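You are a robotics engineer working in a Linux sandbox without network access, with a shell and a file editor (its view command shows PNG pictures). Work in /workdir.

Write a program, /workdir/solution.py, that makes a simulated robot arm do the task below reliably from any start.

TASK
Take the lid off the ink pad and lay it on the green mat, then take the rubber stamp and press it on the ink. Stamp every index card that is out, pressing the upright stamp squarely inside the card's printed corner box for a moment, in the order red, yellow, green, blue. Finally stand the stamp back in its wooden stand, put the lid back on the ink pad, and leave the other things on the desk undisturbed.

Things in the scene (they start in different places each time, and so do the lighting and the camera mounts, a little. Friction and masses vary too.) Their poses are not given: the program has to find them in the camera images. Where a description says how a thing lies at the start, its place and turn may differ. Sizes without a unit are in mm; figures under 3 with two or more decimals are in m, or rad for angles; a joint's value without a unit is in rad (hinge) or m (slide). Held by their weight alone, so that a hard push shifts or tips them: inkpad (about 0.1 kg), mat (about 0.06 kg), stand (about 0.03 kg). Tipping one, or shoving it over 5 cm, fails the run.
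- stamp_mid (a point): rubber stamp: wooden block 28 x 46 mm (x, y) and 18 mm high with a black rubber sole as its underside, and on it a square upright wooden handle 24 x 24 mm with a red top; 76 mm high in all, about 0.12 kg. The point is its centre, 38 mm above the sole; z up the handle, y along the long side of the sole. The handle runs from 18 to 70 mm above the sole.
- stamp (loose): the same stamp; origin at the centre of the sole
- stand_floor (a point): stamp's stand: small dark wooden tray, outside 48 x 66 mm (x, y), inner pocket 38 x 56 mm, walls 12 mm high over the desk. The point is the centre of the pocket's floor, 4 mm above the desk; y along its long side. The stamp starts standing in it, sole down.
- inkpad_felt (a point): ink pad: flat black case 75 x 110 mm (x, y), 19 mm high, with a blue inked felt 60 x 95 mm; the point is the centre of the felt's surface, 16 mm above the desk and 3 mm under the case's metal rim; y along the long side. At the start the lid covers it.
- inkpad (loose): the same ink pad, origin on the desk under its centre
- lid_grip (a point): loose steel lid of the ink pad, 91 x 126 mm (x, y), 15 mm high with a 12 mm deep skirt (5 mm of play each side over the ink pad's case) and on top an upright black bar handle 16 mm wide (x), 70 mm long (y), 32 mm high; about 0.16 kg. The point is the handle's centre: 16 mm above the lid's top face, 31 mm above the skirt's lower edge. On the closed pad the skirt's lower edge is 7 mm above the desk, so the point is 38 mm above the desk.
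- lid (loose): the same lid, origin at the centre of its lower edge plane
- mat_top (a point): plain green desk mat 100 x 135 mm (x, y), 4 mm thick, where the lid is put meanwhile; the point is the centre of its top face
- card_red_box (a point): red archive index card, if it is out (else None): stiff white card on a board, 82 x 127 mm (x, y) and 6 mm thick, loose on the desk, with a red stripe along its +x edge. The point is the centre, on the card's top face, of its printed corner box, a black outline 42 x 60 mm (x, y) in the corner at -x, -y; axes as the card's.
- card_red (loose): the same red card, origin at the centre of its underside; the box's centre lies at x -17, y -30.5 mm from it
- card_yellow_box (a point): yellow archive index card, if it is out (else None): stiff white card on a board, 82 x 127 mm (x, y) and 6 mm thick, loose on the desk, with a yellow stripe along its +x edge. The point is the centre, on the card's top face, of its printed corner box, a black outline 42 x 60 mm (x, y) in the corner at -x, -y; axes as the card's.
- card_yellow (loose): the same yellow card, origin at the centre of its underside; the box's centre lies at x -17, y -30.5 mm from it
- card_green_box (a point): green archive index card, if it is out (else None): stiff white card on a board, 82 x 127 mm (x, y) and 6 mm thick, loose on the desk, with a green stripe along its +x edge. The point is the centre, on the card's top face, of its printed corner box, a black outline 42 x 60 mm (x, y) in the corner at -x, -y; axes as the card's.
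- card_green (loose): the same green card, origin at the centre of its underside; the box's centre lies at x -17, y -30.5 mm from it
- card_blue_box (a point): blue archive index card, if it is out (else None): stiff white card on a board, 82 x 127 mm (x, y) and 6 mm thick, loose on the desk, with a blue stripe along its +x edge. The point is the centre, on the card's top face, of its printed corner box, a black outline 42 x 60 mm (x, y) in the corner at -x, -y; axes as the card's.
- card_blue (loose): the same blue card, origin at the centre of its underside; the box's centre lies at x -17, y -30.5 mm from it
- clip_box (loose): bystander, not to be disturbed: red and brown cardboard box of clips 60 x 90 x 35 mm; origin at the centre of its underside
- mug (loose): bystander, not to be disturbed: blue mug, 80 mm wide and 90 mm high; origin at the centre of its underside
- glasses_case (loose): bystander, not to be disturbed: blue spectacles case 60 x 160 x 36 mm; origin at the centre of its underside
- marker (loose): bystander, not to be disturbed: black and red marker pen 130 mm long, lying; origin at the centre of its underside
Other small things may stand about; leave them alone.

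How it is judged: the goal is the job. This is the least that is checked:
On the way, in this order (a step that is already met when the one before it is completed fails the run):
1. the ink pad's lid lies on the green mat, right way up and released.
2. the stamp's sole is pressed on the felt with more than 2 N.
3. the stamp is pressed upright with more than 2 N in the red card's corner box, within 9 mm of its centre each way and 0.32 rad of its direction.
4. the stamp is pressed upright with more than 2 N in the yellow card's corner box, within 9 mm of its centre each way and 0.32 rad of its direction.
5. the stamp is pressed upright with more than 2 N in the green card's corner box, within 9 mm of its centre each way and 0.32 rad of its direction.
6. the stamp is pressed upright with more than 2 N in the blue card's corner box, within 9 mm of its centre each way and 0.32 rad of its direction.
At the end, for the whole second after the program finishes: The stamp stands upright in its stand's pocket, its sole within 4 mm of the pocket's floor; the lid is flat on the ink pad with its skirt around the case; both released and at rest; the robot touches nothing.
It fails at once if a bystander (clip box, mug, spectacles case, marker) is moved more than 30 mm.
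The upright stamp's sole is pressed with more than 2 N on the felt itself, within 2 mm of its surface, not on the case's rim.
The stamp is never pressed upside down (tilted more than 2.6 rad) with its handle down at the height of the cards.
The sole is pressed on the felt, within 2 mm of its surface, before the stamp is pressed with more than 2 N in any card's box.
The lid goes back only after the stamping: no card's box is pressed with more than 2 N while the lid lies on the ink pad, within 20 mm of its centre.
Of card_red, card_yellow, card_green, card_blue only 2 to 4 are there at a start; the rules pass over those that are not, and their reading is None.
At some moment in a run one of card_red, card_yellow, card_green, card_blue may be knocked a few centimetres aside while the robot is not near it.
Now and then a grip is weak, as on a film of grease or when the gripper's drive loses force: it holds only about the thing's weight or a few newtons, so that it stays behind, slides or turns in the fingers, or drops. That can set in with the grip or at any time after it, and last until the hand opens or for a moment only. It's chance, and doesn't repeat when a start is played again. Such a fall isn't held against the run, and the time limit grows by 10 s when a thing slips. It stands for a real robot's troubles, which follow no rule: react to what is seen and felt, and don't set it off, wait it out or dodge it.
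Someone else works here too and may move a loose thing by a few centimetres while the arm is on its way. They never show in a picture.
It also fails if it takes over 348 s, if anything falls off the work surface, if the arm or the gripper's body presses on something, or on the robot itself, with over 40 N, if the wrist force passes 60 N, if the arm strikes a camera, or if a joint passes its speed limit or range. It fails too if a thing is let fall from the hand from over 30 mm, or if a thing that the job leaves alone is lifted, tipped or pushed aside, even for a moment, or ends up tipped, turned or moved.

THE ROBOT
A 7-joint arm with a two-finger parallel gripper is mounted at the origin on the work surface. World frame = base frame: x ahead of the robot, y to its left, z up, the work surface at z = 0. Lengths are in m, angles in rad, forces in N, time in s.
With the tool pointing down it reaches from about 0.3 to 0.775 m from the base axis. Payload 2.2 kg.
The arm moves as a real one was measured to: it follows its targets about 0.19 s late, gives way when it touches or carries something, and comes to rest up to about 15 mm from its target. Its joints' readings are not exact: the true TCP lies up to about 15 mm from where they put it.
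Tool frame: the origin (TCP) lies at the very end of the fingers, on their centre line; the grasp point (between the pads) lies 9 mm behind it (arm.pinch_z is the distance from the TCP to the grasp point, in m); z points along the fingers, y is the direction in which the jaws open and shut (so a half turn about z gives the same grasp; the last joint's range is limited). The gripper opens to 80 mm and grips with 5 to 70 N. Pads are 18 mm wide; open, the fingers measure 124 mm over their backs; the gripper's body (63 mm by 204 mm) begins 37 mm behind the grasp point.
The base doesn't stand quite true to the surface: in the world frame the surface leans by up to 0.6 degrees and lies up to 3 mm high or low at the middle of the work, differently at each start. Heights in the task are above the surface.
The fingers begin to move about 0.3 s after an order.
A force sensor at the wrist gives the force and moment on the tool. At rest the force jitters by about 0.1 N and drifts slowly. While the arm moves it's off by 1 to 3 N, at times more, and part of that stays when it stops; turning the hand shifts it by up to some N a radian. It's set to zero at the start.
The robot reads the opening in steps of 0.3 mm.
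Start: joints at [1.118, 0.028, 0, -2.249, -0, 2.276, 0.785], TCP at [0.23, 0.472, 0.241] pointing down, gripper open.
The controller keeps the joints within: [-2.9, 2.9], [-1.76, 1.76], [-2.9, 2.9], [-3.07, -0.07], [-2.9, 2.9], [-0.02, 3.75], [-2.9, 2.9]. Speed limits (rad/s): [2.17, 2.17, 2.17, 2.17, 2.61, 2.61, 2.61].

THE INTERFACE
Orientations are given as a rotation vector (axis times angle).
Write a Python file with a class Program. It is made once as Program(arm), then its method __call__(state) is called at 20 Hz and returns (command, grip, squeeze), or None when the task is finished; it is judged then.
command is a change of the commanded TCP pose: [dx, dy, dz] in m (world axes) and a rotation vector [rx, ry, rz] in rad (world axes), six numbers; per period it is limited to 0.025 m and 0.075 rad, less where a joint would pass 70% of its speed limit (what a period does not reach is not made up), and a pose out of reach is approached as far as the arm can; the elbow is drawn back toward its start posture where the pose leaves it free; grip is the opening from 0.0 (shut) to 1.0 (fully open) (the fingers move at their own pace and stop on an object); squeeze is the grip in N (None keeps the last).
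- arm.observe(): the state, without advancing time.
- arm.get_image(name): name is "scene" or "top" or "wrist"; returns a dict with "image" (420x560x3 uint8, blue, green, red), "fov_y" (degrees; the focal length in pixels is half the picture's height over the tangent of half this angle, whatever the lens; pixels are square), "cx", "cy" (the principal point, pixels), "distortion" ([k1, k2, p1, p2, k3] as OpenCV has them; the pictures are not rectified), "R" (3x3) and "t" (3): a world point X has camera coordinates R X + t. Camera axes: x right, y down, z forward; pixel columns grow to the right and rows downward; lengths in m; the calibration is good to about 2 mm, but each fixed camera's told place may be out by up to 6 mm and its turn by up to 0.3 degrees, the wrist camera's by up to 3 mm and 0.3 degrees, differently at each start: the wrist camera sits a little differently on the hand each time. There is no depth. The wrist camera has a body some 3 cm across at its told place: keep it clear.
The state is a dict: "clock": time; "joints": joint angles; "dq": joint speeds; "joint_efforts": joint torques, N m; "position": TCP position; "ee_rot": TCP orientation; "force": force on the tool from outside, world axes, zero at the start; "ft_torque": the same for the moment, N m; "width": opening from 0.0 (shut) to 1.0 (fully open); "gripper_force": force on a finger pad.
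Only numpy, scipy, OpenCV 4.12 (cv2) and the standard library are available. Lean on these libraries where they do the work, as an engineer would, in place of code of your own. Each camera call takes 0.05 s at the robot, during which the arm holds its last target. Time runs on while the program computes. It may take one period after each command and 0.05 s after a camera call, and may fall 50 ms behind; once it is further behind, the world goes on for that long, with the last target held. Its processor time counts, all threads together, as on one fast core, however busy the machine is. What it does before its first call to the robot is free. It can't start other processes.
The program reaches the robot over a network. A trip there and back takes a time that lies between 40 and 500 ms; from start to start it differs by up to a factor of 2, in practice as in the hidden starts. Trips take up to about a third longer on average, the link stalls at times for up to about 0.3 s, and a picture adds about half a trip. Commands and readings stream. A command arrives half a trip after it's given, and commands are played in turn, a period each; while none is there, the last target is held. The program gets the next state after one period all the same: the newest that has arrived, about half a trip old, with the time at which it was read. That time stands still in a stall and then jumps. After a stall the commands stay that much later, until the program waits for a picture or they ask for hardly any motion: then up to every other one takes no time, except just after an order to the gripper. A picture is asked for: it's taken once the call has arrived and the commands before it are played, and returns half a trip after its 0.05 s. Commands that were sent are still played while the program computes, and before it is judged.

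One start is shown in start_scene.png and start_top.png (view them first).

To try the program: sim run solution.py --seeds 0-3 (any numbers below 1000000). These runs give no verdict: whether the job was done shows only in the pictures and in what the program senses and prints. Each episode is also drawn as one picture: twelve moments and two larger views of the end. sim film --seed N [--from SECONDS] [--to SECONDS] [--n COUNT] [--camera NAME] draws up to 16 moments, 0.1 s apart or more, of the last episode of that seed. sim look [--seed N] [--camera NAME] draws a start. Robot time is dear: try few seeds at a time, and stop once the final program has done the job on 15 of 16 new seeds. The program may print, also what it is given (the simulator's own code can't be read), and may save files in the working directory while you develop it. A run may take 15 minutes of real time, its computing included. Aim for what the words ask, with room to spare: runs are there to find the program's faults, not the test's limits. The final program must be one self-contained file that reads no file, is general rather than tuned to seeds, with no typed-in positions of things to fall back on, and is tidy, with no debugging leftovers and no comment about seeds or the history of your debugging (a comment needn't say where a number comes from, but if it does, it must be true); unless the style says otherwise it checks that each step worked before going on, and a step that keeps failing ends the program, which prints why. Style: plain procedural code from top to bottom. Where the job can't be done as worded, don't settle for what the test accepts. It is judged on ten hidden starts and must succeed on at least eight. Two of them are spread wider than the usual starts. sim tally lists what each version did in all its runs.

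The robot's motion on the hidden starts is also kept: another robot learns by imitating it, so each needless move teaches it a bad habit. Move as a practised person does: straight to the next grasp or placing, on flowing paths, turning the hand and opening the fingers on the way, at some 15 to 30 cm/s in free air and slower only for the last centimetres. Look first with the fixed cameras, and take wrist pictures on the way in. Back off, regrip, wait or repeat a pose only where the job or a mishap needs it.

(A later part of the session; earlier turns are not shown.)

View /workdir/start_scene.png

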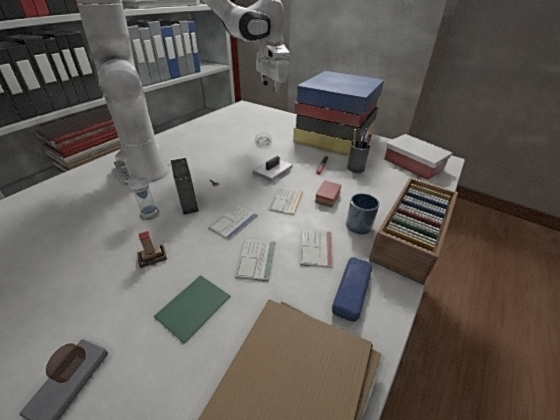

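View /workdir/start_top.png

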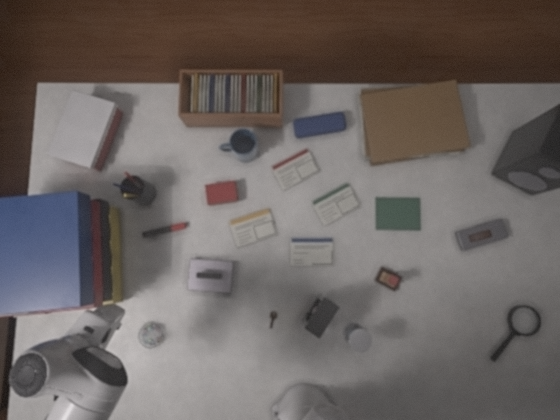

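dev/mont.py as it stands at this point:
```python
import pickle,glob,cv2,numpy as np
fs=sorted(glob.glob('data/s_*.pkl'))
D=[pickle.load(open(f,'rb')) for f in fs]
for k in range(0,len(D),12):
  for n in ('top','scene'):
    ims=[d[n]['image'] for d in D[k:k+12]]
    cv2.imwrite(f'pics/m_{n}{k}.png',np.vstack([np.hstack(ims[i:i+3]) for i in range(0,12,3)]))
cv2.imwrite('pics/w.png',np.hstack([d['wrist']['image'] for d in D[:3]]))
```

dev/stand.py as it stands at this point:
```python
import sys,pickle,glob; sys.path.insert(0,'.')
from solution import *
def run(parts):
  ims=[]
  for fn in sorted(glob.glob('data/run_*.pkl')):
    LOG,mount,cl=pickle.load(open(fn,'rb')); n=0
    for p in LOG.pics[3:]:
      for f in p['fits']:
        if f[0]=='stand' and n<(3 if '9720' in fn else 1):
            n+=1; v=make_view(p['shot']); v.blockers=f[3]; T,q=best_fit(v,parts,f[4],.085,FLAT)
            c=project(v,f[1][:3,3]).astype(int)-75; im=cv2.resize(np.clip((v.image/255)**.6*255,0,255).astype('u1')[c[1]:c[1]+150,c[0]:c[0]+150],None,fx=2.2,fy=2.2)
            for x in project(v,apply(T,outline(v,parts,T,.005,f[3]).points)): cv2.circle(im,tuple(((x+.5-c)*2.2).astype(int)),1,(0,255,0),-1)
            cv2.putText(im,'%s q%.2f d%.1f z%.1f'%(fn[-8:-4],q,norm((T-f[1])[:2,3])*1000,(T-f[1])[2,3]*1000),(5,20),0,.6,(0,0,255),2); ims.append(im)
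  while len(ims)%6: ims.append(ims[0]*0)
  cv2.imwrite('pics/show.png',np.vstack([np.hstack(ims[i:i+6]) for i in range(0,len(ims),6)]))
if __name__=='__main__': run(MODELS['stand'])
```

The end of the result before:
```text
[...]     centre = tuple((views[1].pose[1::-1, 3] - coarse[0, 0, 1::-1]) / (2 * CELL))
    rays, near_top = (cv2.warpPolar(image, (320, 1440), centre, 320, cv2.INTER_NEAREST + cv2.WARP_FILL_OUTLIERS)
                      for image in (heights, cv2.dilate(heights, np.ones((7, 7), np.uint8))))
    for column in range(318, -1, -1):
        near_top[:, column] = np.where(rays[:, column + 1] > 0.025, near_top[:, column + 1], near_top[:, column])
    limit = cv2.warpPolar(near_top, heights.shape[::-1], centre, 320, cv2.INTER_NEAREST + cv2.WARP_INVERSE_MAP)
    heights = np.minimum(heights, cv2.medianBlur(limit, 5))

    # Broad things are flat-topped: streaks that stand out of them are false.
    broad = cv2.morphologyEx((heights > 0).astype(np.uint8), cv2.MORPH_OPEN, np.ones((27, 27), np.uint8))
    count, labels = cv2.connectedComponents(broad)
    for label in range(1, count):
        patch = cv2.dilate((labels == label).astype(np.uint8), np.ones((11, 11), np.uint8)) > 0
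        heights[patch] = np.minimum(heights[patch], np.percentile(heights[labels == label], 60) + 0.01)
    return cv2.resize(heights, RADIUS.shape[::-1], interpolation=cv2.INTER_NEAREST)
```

```bash
cd /workdir && cat > dev/room.py <<'E'
import pickle,glob,sys
exec(open('solution.py').read())
fs=sorted(glob.glob('data/s_*.pkl'))
out=[]
def one(d):
    V=[make_view(d[n]) for n in('top','scene')]; col=plan_view(V[0],.005)
    th=dict(find_cards(V,col)); th['mat']=find_mat(V,col)[1]; th['lid']=find_lid(V)[1]; th['stand']=find_stand(V)[1]; th['stamp']=raised(th['stand'],.004)
    return th,clutter_heights(V,[(T,MODELS[n]) for n,T in th.items()]),d
for f in fs: out.append(one(pickle.load(open(f,'rb'))))
L=pickle.load(open('data/run_7281.pkl','rb'))[0]
out.append(one({p['name']:p['shot'] for p in L.pics[:3]}))
pickle.dump(out,open('data/surveys.pkl','wb'))
E
python3 dev/room.py; cat > dev/room2.py <<'E'
import pickle
exec(open('solution.py').read())
S=pickle.load(open('data/surveys.pkl','rb'))
robot.held=None; robot.arm=SimpleNamespace(pinch_z=.009); desk.offset=np.zeros(3)
ims=[]
for k,(th,h,d) in enumerate(S):
    desk.things,desk.clutter=th,h
    R=[obstacle_heights(m,['lid']) for m in (0,.006,.012,.024)]
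    row=[]
    for n,T in(('pad',th['lid']),('mat',raised(th['mat'],.004))):
        a=[max(clearance(r,T@grasp_pose('lid',q,0),BODY_POINTS) for q in(1,3))*1000 for r in R]
        b=[max(clearance(r,T@grasp_pose('lid',q,0),BODY_POINTS) for q in(0,2))*1000 for r in R]
        if a[2]<3:
            print(k,n,np.round(a),np.round(b))
            v=make_view(d['top']); im=cv2.resize(cv2.convertScaleAbs(v.image,alpha=1.3),None,fx=3,fy=3)
            c=apply(T@grasp_pose('lid',1,0),np.array([(-31,-102,-46),(31,-102,-46),(31,102,-46),(-31,102,-46)])*MM)
            p=(project(v,c)*3+1).astype(np.int32); cv2.polylines(im,[p],True,(0,255,0))
            x,y=p.mean(0).astype(int); im=im[y-120:y+120,x-120:x+120].copy(); cv2.putText(im,'%d %s'%(k,n),(3,15),0,.5,(0,0,255)); ims.append(im)
ims+=[ims[0]*0]*(-len(ims)%6)
cv2.imwrite('pics/a.png',np.vstack([np.hstack(ims[i:i+6]) for i in range(0,len(ims),6)]))
E
python3 dev/room2.py
```

View /workdir/pics/a.png

```text
2 mat [-2. -2. -2. -2.] [74. 74. 74. 74.]
5 mat [66. 66. -2. -2.] [74. 74. 74. 74.]
8 mat [ 72.  72.  -2. -12.] [74. 74. 74. 74.]
10 pad [ 81.  -9. -19. -29.] [81. 81. 81. 81.]
12 pad [ 21.  21.   1. -19.] [81. 81. 51. 31.]
12 mat [  72.  -92. -172. -172.] [72. 72. 72. -8.]
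16 mat [-32. -32. -32. -32.] [ 74.  74.  52. -32.]
21 mat [-42. -42. -42. -42.] [74. 74. 74. 74.]
23 mat [-62. -62. -62. -62.] [74. 74. 74. 22.]
24 mat [-172. -172. -172. -172.] [74. 72. 72. 72.]
25 pad [69. 59.  1.  1.] [81. 81. 81. 81.]
27 mat [-22. -22. -22. -22.] [74. 74. 74. 74.]
31 pad [11. 11.  1.  1.] [81. 81. 81. 61.]
35 pad [ 1.  1. -9. -9.] [75. 75. 75. 61.]
56 pad [-9. -9. -9. -9.] [81. 81. 81. 81.]
62 mat [  8.  -2.  -2. -12.] [74. 74. 58. 58.]
63 pad [ 61.  -9. -19. -19.] [81. 81. 61. 51.]
63 mat [66. -2. -2. -2.] [74. 74. 74. 72.]
66 mat [-122. -122. -122. -122.] [74. 68. 58. 58.]
69 mat [-12. -12. -12. -12.] [74. 74. 74. 74.]
71 mat [-42. -42. -52. -52.] [74. 74. 74. 74.]
72 mat [-22. -22. -22. -32.] [74. 74. 48.  8.]
73 pad [ 75.  61. -39. -69.] [81. 81. 81. 11.]
73 mat [-12. -12. -12. -12.] [74. 74. 74. 74.]
75 pad [ 1.  1.  1. -9.] [81. 81. 81. 81.]
78 pad [ 31.  21. -39. -49.] [75. 75. 75. 75.]
79 pad [-149. -159. -159. -159.] [75. 75. 75. 31.]
81 mat [66. 66. -2. -2.] [74. 74. 74. 74.]
82 pad [  61. -119. -119. -119.] [  75.   75.   75. -169.]
84 mat [-32. -32. -32. -32.] [74. 74. 74. 52.]
86 mat [ 18.  -2. -12. -12.] [74. 74. 72. 72.]
87 pad [-29. -29. -29. -29.] [81. 81. 81. 51.]
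88 pad [ -9. -19. -19. -19.] [81. 81. 75. 75.]
91 mat [66. 66. -2. -2.] [72. 72. 72. 72.]
92 mat [ 38.  28.  -2. -22.] [74. 74. 74. 74.]
93 pad [51. 51.  1.  1.] [75. 75. 75. 75.]
94 pad [  1.   1.  -9. -19.] [81. 81. 81. 81.]
99 pad [-19. -19. -19. -19.] [81. 81. 81. 81.]
102 mat [-12. -12. -12. -12.] [72. 72. 72. 72.]
103 mat [ 74.  -2. -12. -22.] [74. 74. 74. 74.]
106 pad [ 77.  77.  -9. -29.] [81. 81. 81. 75.]
111 pad [ 81.  21.  -9. -19.] [81. 81. 75. 75.]
113 mat [-12. -22. -22. -22.] [74. 74. 74. 58.]
119 mat [  58. -162. -172. -172.] [72. 72. 72. 28.]
121 mat [ 74.  74.  -2. -12.] [74. 72. 72. 58.]
123 mat [ 8. -2. -2. -2.] [74. 74. 74. 72.]
124 mat [ 48.  38.  -2. -12.] [74. 74. 74. 58.]
125 pad [-29. -39. -49. -49.] [81. 81. 81. 81.]
125 mat [ 74.  74. -22. -22.] [74. 74. 74. 74.]
127 mat [ 74.  74.  -2. -12.] [74. 72. 72. 58.]
129 mat [ 8. -2. -2. -2.] [74. 74. 74. 72.]
130 mat [ 48.  38.  -2. -12.] [74. 74. 74. 58.]
131 pad [-29. -39. -49. -49.] [81. 81. 81. 81.]
131 mat [ 74.  74. -22. -22.] [74. 74. 74. 74.]
132 pad [-29. -29. -29. -29.] [81. 81. 81. 81.]
```

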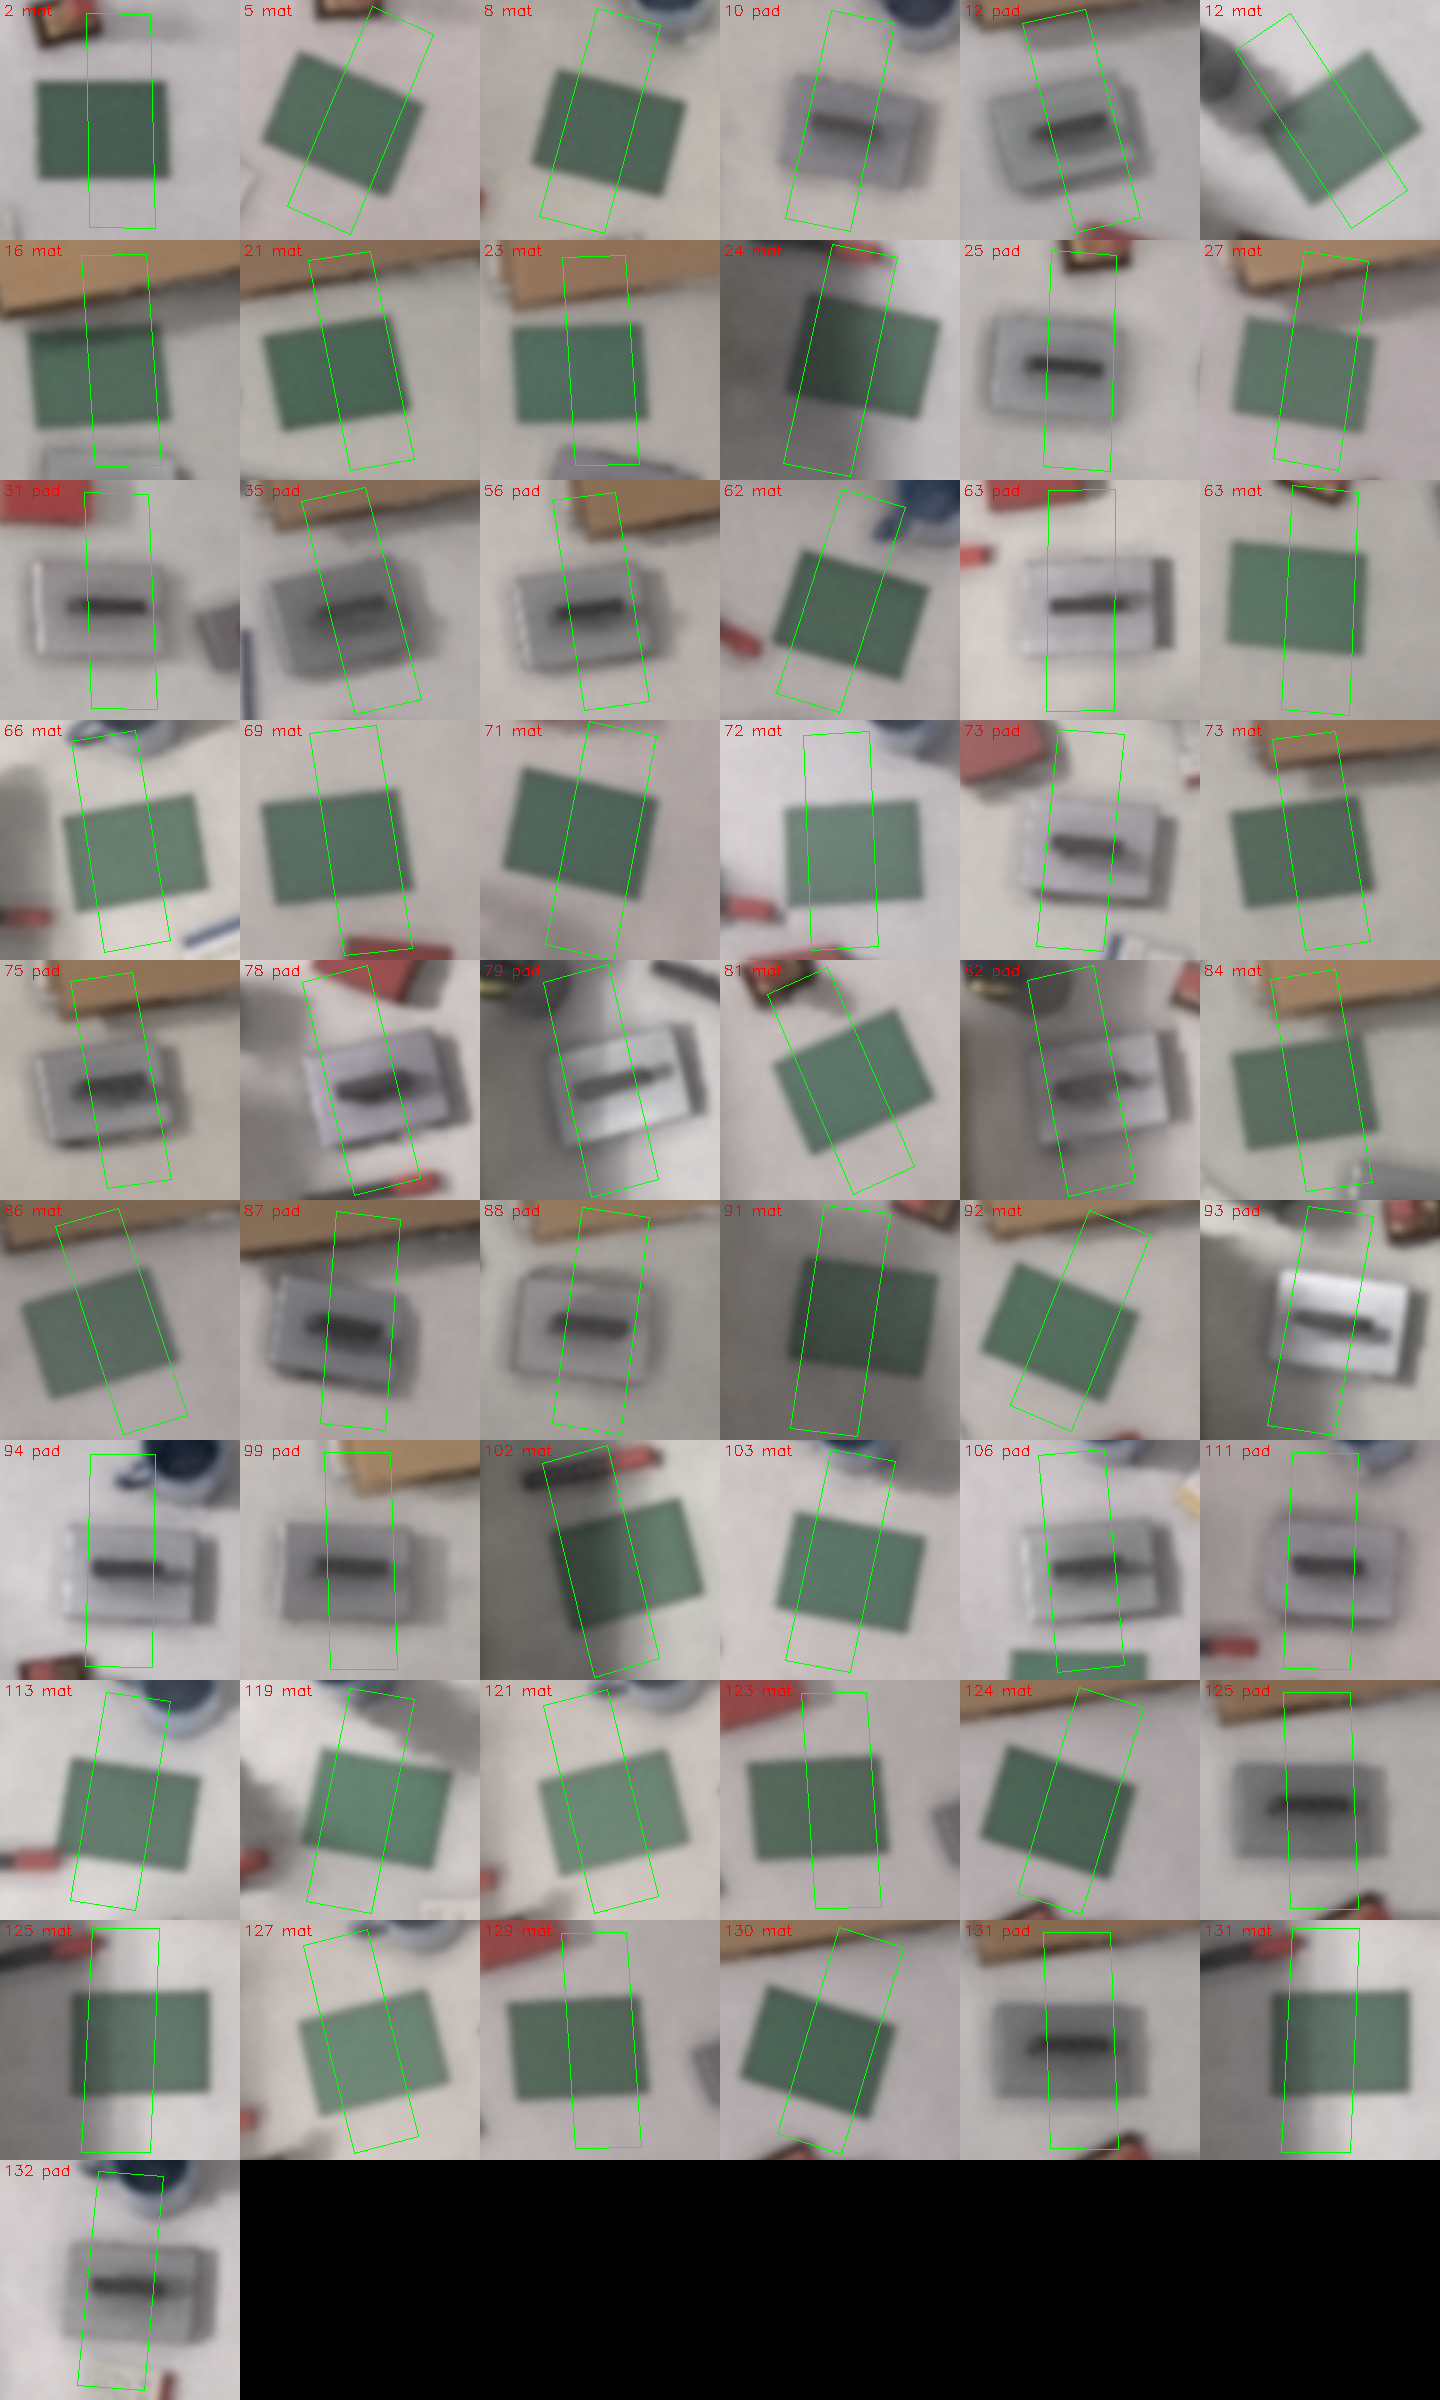

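```bash
cd /workdir && cat > dev/jaw.py <<'E'
import pickle,glob,os
exec(open('solution.py').read())
ims=[]
for f in sorted(glob.glob('data/run_*.pkl'),key=os.path.getmtime):
    L,mount,_=pickle.load(open(f,'rb'))
    js=[fit[4][2] for p in L.pics for fit in p['fits'] if len(fit)==5 and len(fit[4])==4 and fit[4][2]]
    if not js: continue
    v=make_view(L.pics[0]['shot']); tool=v.pose@inv(mount); v.blockers=[]
    r=[]
    for parts in ([box((19,10),(-19,0),DARK,at=(0,s*49)) for s in(-1,1)],[box((19,12),(-19,0),DARK,at=(0,s*48)) for s in(-1,1)]):
        T=search([v],parts,[tool],disc(6*MM,1*MM)@tool[:3,:3].T)[0][1]
        T,q=refine(v,parts,T,T,np.array([.002,.002,.002,.001,.001,.001]),(5,3)); r+=[np.round((inv(tool)@T)[:3,3]*1000,1),round(q,2)]
    print(f[-8:-4],'%.1f'%(np.median(js[-1])*1000),*r)
    im=cv2.resize(cv2.convertScaleAbs(v.image,alpha=1.6),None,fx=3,fy=3)
    for p in project(v,apply(T,outline(v,parts,T,.002).points)): cv2.circle(im,tuple((p*3+1).astype(int)),1,(0,255,0),-1)
    ims.append(im[870:1200,240:1440])
cv2.imwrite('pics/a.png',np.vstack(ims[-3:]))
E
python3 dev/jaw.py; grep -h "drift" /tmp/bash_jobs.*/*/stdout | grep "log " | sort -u
```

View /workdir/pics/a.png

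```text
4132 0.8 [-4.7 -0.9  1.2] 0.45 [-4.3  0.5  0.8] 0.42
4947 1.9 [-6.2 -0.3  1. ] 0.49 [-6.1  1.3  0.9] 0.42
7151 -1.4 [-3.9 -4.5 -0.9] 0.48 [-5.6 -1.8  1. ] 0.46
3079 1.3 [-5.2  3.3  0.2] 0.37 [-6.4  0.8  1.7] 0.4
3934 0.8 [-0.9 -3.2  0.1] 0.4 [-1.   0.1  0.2] 0.44
2854 1.2 [-0.2 -1.9  0.3] 0.38 [-4.   0.4  1.5] 0.32
8490 -0.2 [-3.8 -2.7  0.4] 0.48 [-4.2 -0.7  0.8] 0.41
1347 1.7 [-5.8  0.4  1.2] 0.6 [-4.8  1.2 -0.1] 0.51
3808 2.0 [-5.1  0.3  1.6] 0.45 [-5.3  1.8  1.8] 0.5
9700 -0.5 [-4.8 -3.   0.6] 0.54 [-5.1 -0.9  1. ] 0.46
6542 1.3 [-4.7 -2.1 -0.2] 0.38 [-5.6  0.5  1.1] 0.4
3720 -1.4 [-3.8 -4.8 -0.3] 0.4 [-4.6 -2.2  0.6] 0.39
1667 0.6 [-5.  -0.4  1.9] 0.54 [-4.6 -0.2  1.3] 0.5
2396 1.7 [-4.8  3.2 -0.1] 0.37 [-5.7  1.   0.9] 0.38
0114 2.0 [-6.5  1.2  2.6] 0.54 [-5.3  1.9  1.4] 0.49
1399 0.5 [-0.7  1.6  0. ] 0.3 [-0.4 -0.8  0.3] 0.35
9475 0.1 [-6.4 -1.9  1.6] 0.45 [-6.4  0.2  1.4] 0.48
7931 -0.4 [-7.2 -1.8  2.5] 0.46 [-6.2 -0.1  1.1] 0.46
5390 2.9 [-3.7  1.6  0.8] 0.45 [-2.6  1.9 -0.3] 0.45
0343 1.4 [-3.2  2.7 -0.3] 0.39 [-4.4  1.3  1.1] 0.45
2521 0.8 [-2.3 -2.1 -0.1] 0.48 [-2.8  0.   0.4] 0.48
8477 2.1 [-4.6 -0.7  0.5] 0.39 [-5.7  1.5  1.8] 0.4
9720 0.6 [-7.5 -0.1  2.9] 0.51 [-6.5  0.6  1.5] 0.4
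1956 0.7 [-5.2 -2.7  1.4] 0.4 [-5.  -0.7  1.3] 0.43
6547 3.8 [-3.4  1.1  0.7] 0.45 [-4.1  3.5  1.5] 0.41
8670 1.2 [-5.7 -1.8 -0.2] 0.46 [-6.1  0.1  0.4] 0.41
8474 0.9 [-3.9  3.5 -0.1] 0.49 [-5.   0.7  1.1] 0.47
7281 -1.5 [-3.9 -4.1  0.2] 0.43 [-4.4 -2.   0.8] 0.42
```

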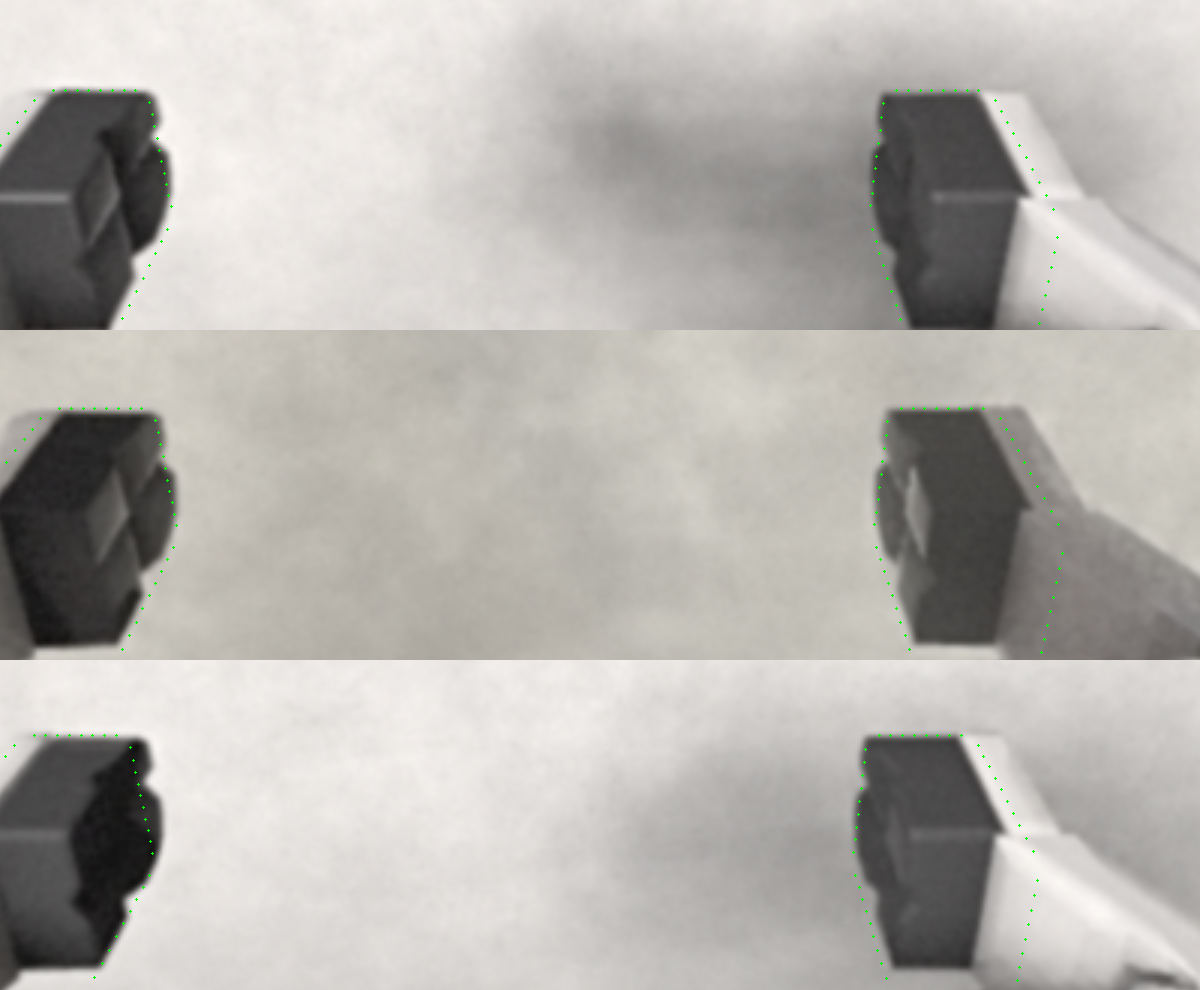

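```bash
cd /workdir && cat > dev/room3.py <<'E'
import pickle
exec(open('solution.py').read())
S=pickle.load(open('data/surveys.pkl','rb'))
robot.held=None; robot.arm=SimpleNamespace(pinch_z=.009); desk.offset=np.zeros(3)
ims=[]
for k,(th,h,d) in enumerate(S):
    desk.things,desk.clutter=th,h
    R=[obstacle_heights(m,['lid','stamp']) for m in (0,.006,.012)]
    P=[('pad',raised(th['lid'],.009)),('stand',th['stamp'])]+[(c,th[c]@pose(-.017,-.0305,.006)) for c in TINT if c in th]
    for n,T in P:
        a,b=([max(clearance(r,T@grasp_pose('stamp',q,0),BODY_POINTS) for q in Q)*1000 for r in R] for Q in((1,3),(0,2)))
        if min(a[2],b[2])<0:
            print(k,n,np.round(a),np.round(b))
            v=make_view(d['top']); im=cv2.resize(cv2.convertScaleAbs(v.image,alpha=1.3),None,fx=2.5,fy=2.5)
            c=apply(T@grasp_pose('stamp',int(a[2]<b[2]),0),np.array([(-31,-102,-46),(31,-102,-46),(31,102,-46),(-31,102,-46)])*MM)
            p=(project(v,c)*2.5+1).astype(np.int32); cv2.polylines(im,[p],True,(0,255,0))
            x,y=p.mean(0).astype(int); im=im[y-120:y+120,x-120:x+120].copy(); cv2.putText(im,'%d %s'%(k,n),(3,15),0,.5,(0,0,255)); ims.append(im)
ims+=[ims[0]*0]*(-len(ims)%6)
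cv2.imwrite('pics/a.png',np.vstack([np.hstack(ims[i:i+6]) for i in range(0,len(ims),6)]))
E
python3 dev/room3.py
```

View /workdir/pics/a.png

```text
0 stand [ 6. -4. -4.] [84. 84. 84.]
1 stand [ 76.  -4. -34.] [  84.   76. -114.]
2 pad [68. 68. 68.] [ 108.  -82. -112.]
2 stand [-14. -14. -14.] [ 70.  70. -14.]
3 stand [-14. -14. -14.] [84. 70. 70.]
4 yellow [92. 92. 78.] [-12. -12. -12.]
5 yellow [-12. -12. -22.] [92. 92. 78.]
7 stand [-24. -24. -24.] [66. 46. 26.]
9 stand [-14. -14. -14.] [84. 84. 70.]
11 stand [84. 84. 66.] [ -94. -124. -124.]
12 stand [84. 84. 84.] [  66. -154. -154.]
14 pad [108. 102.  88.] [ 108.  102. -142.]
21 stand [ 6.  6. -4.] [84. 84. 84.]
24 stand [-124. -154. -154.] [ -70. -154. -154.]
24 red [ -2.  -2. -12.] [92. 92. 92.]
29 stand [-24. -24. -24.] [84. 84. 30.]
32 red [-12. -12. -12.] [92. 92. 92.]
33 red [-122. -122. -132.] [92. 92. 52.]
35 green [ 92.  92. -12.] [58. 48. 38.]
36 red [ -32.  -62. -122.] [ 8.  8. -2.]
36 blue [-22. -22. -22.] [92. 92. 92.]
39 pad [78. 78. 78.] [ 102.  -92. -102.]
39 blue [-22. -22. -22.] [92. 92. 92.]
40 blue [-12. -12. -12.] [92. 92. 92.]
41 stand [84. 84. 84.] [ 6. -4. -4.]
43 stand [56. 56. -4.] [84. 84. 76.]
43 yellow [-102. -112. -122.] [92. 92. 42.]
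44 stand [ 16.  16. -64.] [84. 84. 84.]
44 yellow [-2. -2. -2.] [92. 92. 92.]
44 blue [-42. -42. -42.] [92. 92. 92.]
47 stand [ -4. -14. -14.] [84. 84. 84.]
47 red [92. 92. 58.] [  8. -12. -32.]
48 red [ -2. -12. -12.] [92. 92. 28.]
50 blue [48. 28. 28.] [ -2. -12. -12.]
53 stand [ 76. -84. -84.] [84. 84. 84.]
53 blue [ 92.  92. -42.] [92. 92. 78.]
54 stand [16.  6. -4.] [84. 84. 84.]
58 pad [68. 68. 68.] [-92. -92. -92.]
58 yellow [78. 78. -2.] [92. 92. 92.]
60 pad [108. 108. 108.] [-112. -112. -112.]
63 green [ 8. -2. -2.] [92. 92. 92.]
65 green [-22. -32. -32.] [92. 92. 92.]
67 stand [ 6. -4. -4.] [84. 84. 84.]
69 stand [ 20. -64. -64.] [ 16. -14. -64.]
71 stand [84. 84. 76.] [ -94. -104. -104.]
71 blue [38. 38. 38.] [28. 18. -2.]
73 pad [102.  88. -12.] [108. 108. 108.]
73 red [  12.   12. -102.] [12. 12. 12.]
75 stand [ 6. -4. -4.] [84. 84. 84.]
77 red [ 92. -12. -12.] [92. 92. 92.]
78 pad [ 58.  48. -12.] [102. 102. 102.]
78 red [  8.  -2. -12.] [86. 86. 86.]
78 blue [-122. -152. -152.] [92. 92. 92.]
79 pad [-122. -132. -132.] [102. 102. 102.]
81 stand [  26.   26. -154.] [84. 84. 10.]
82 pad [ 88. -92. -92.] [102. 102. 102.]
84 stand [-14. -24. -24.] [84. 84. 84.]
85 red [92. 92. 92.] [  8.   8. -12.]
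87 pad [-2. -2. -2.] [108. 108. 108.]
87 yellow [-32. -52. -52.] [92. 92. 78.]
88 red [ 92.  78. -12.] [92. 92. 92.]
89 green [-92. -92. -92.] [92. 92. 92.]
91 stand [84. 84. 84.] [  76.    6. -154.]
91 red [48. 38. 28.] [-12. -12. -12.]
92 green [92. 92. 92.] [92. 18. -2.]
93 stand [76. 76. 76.] [-144. -144. -144.]
96 stand [  56. -144. -144.] [84. 84. 56.]
97 stand [-44. -44. -84.] [84. 84. 84.]
99 yellow [-122. -142. -152.] [92. 92. 92.]
100 pad [88. 88. 88.] [  88. -112. -132.]
102 green [-152. -152. -152.] [92. 92. 92.]
104 green [ 38. -12. -12.] [92. 92. 92.]
106 yellow [38. -2. -2.] [-12. -12. -12.]
107 yellow [-2. -2. -2.] [92. 92. 28.]
108 pad [104.  88.  88.] [  88.   78. -142.]
111 red [78. 38. -2.] [92. 92. 92.]
115 green [92. 92. 92.] [-12. -12. -12.]
116 red [48. 38. 28.] [28.  8. -2.]
119 stand [84. 84. 84.] [  84.   84. -134.]
123 red [-12. -12. -22.] [58. 48. 38.]
125 pad [ -2. -12. -22.] [108. 108. 108.]
125 yellow [92. 58. -2.] [92. 92. 92.]
129 red [-12. -12. -22.] [58. 48. 38.]
131 pad [ -2. -12. -22.] [108. 108. 108.]
131 yellow [92. 58. -2.] [92. 92. 92.]
132 pad [-2. -2. -2.] [108. 108. 108.]
```

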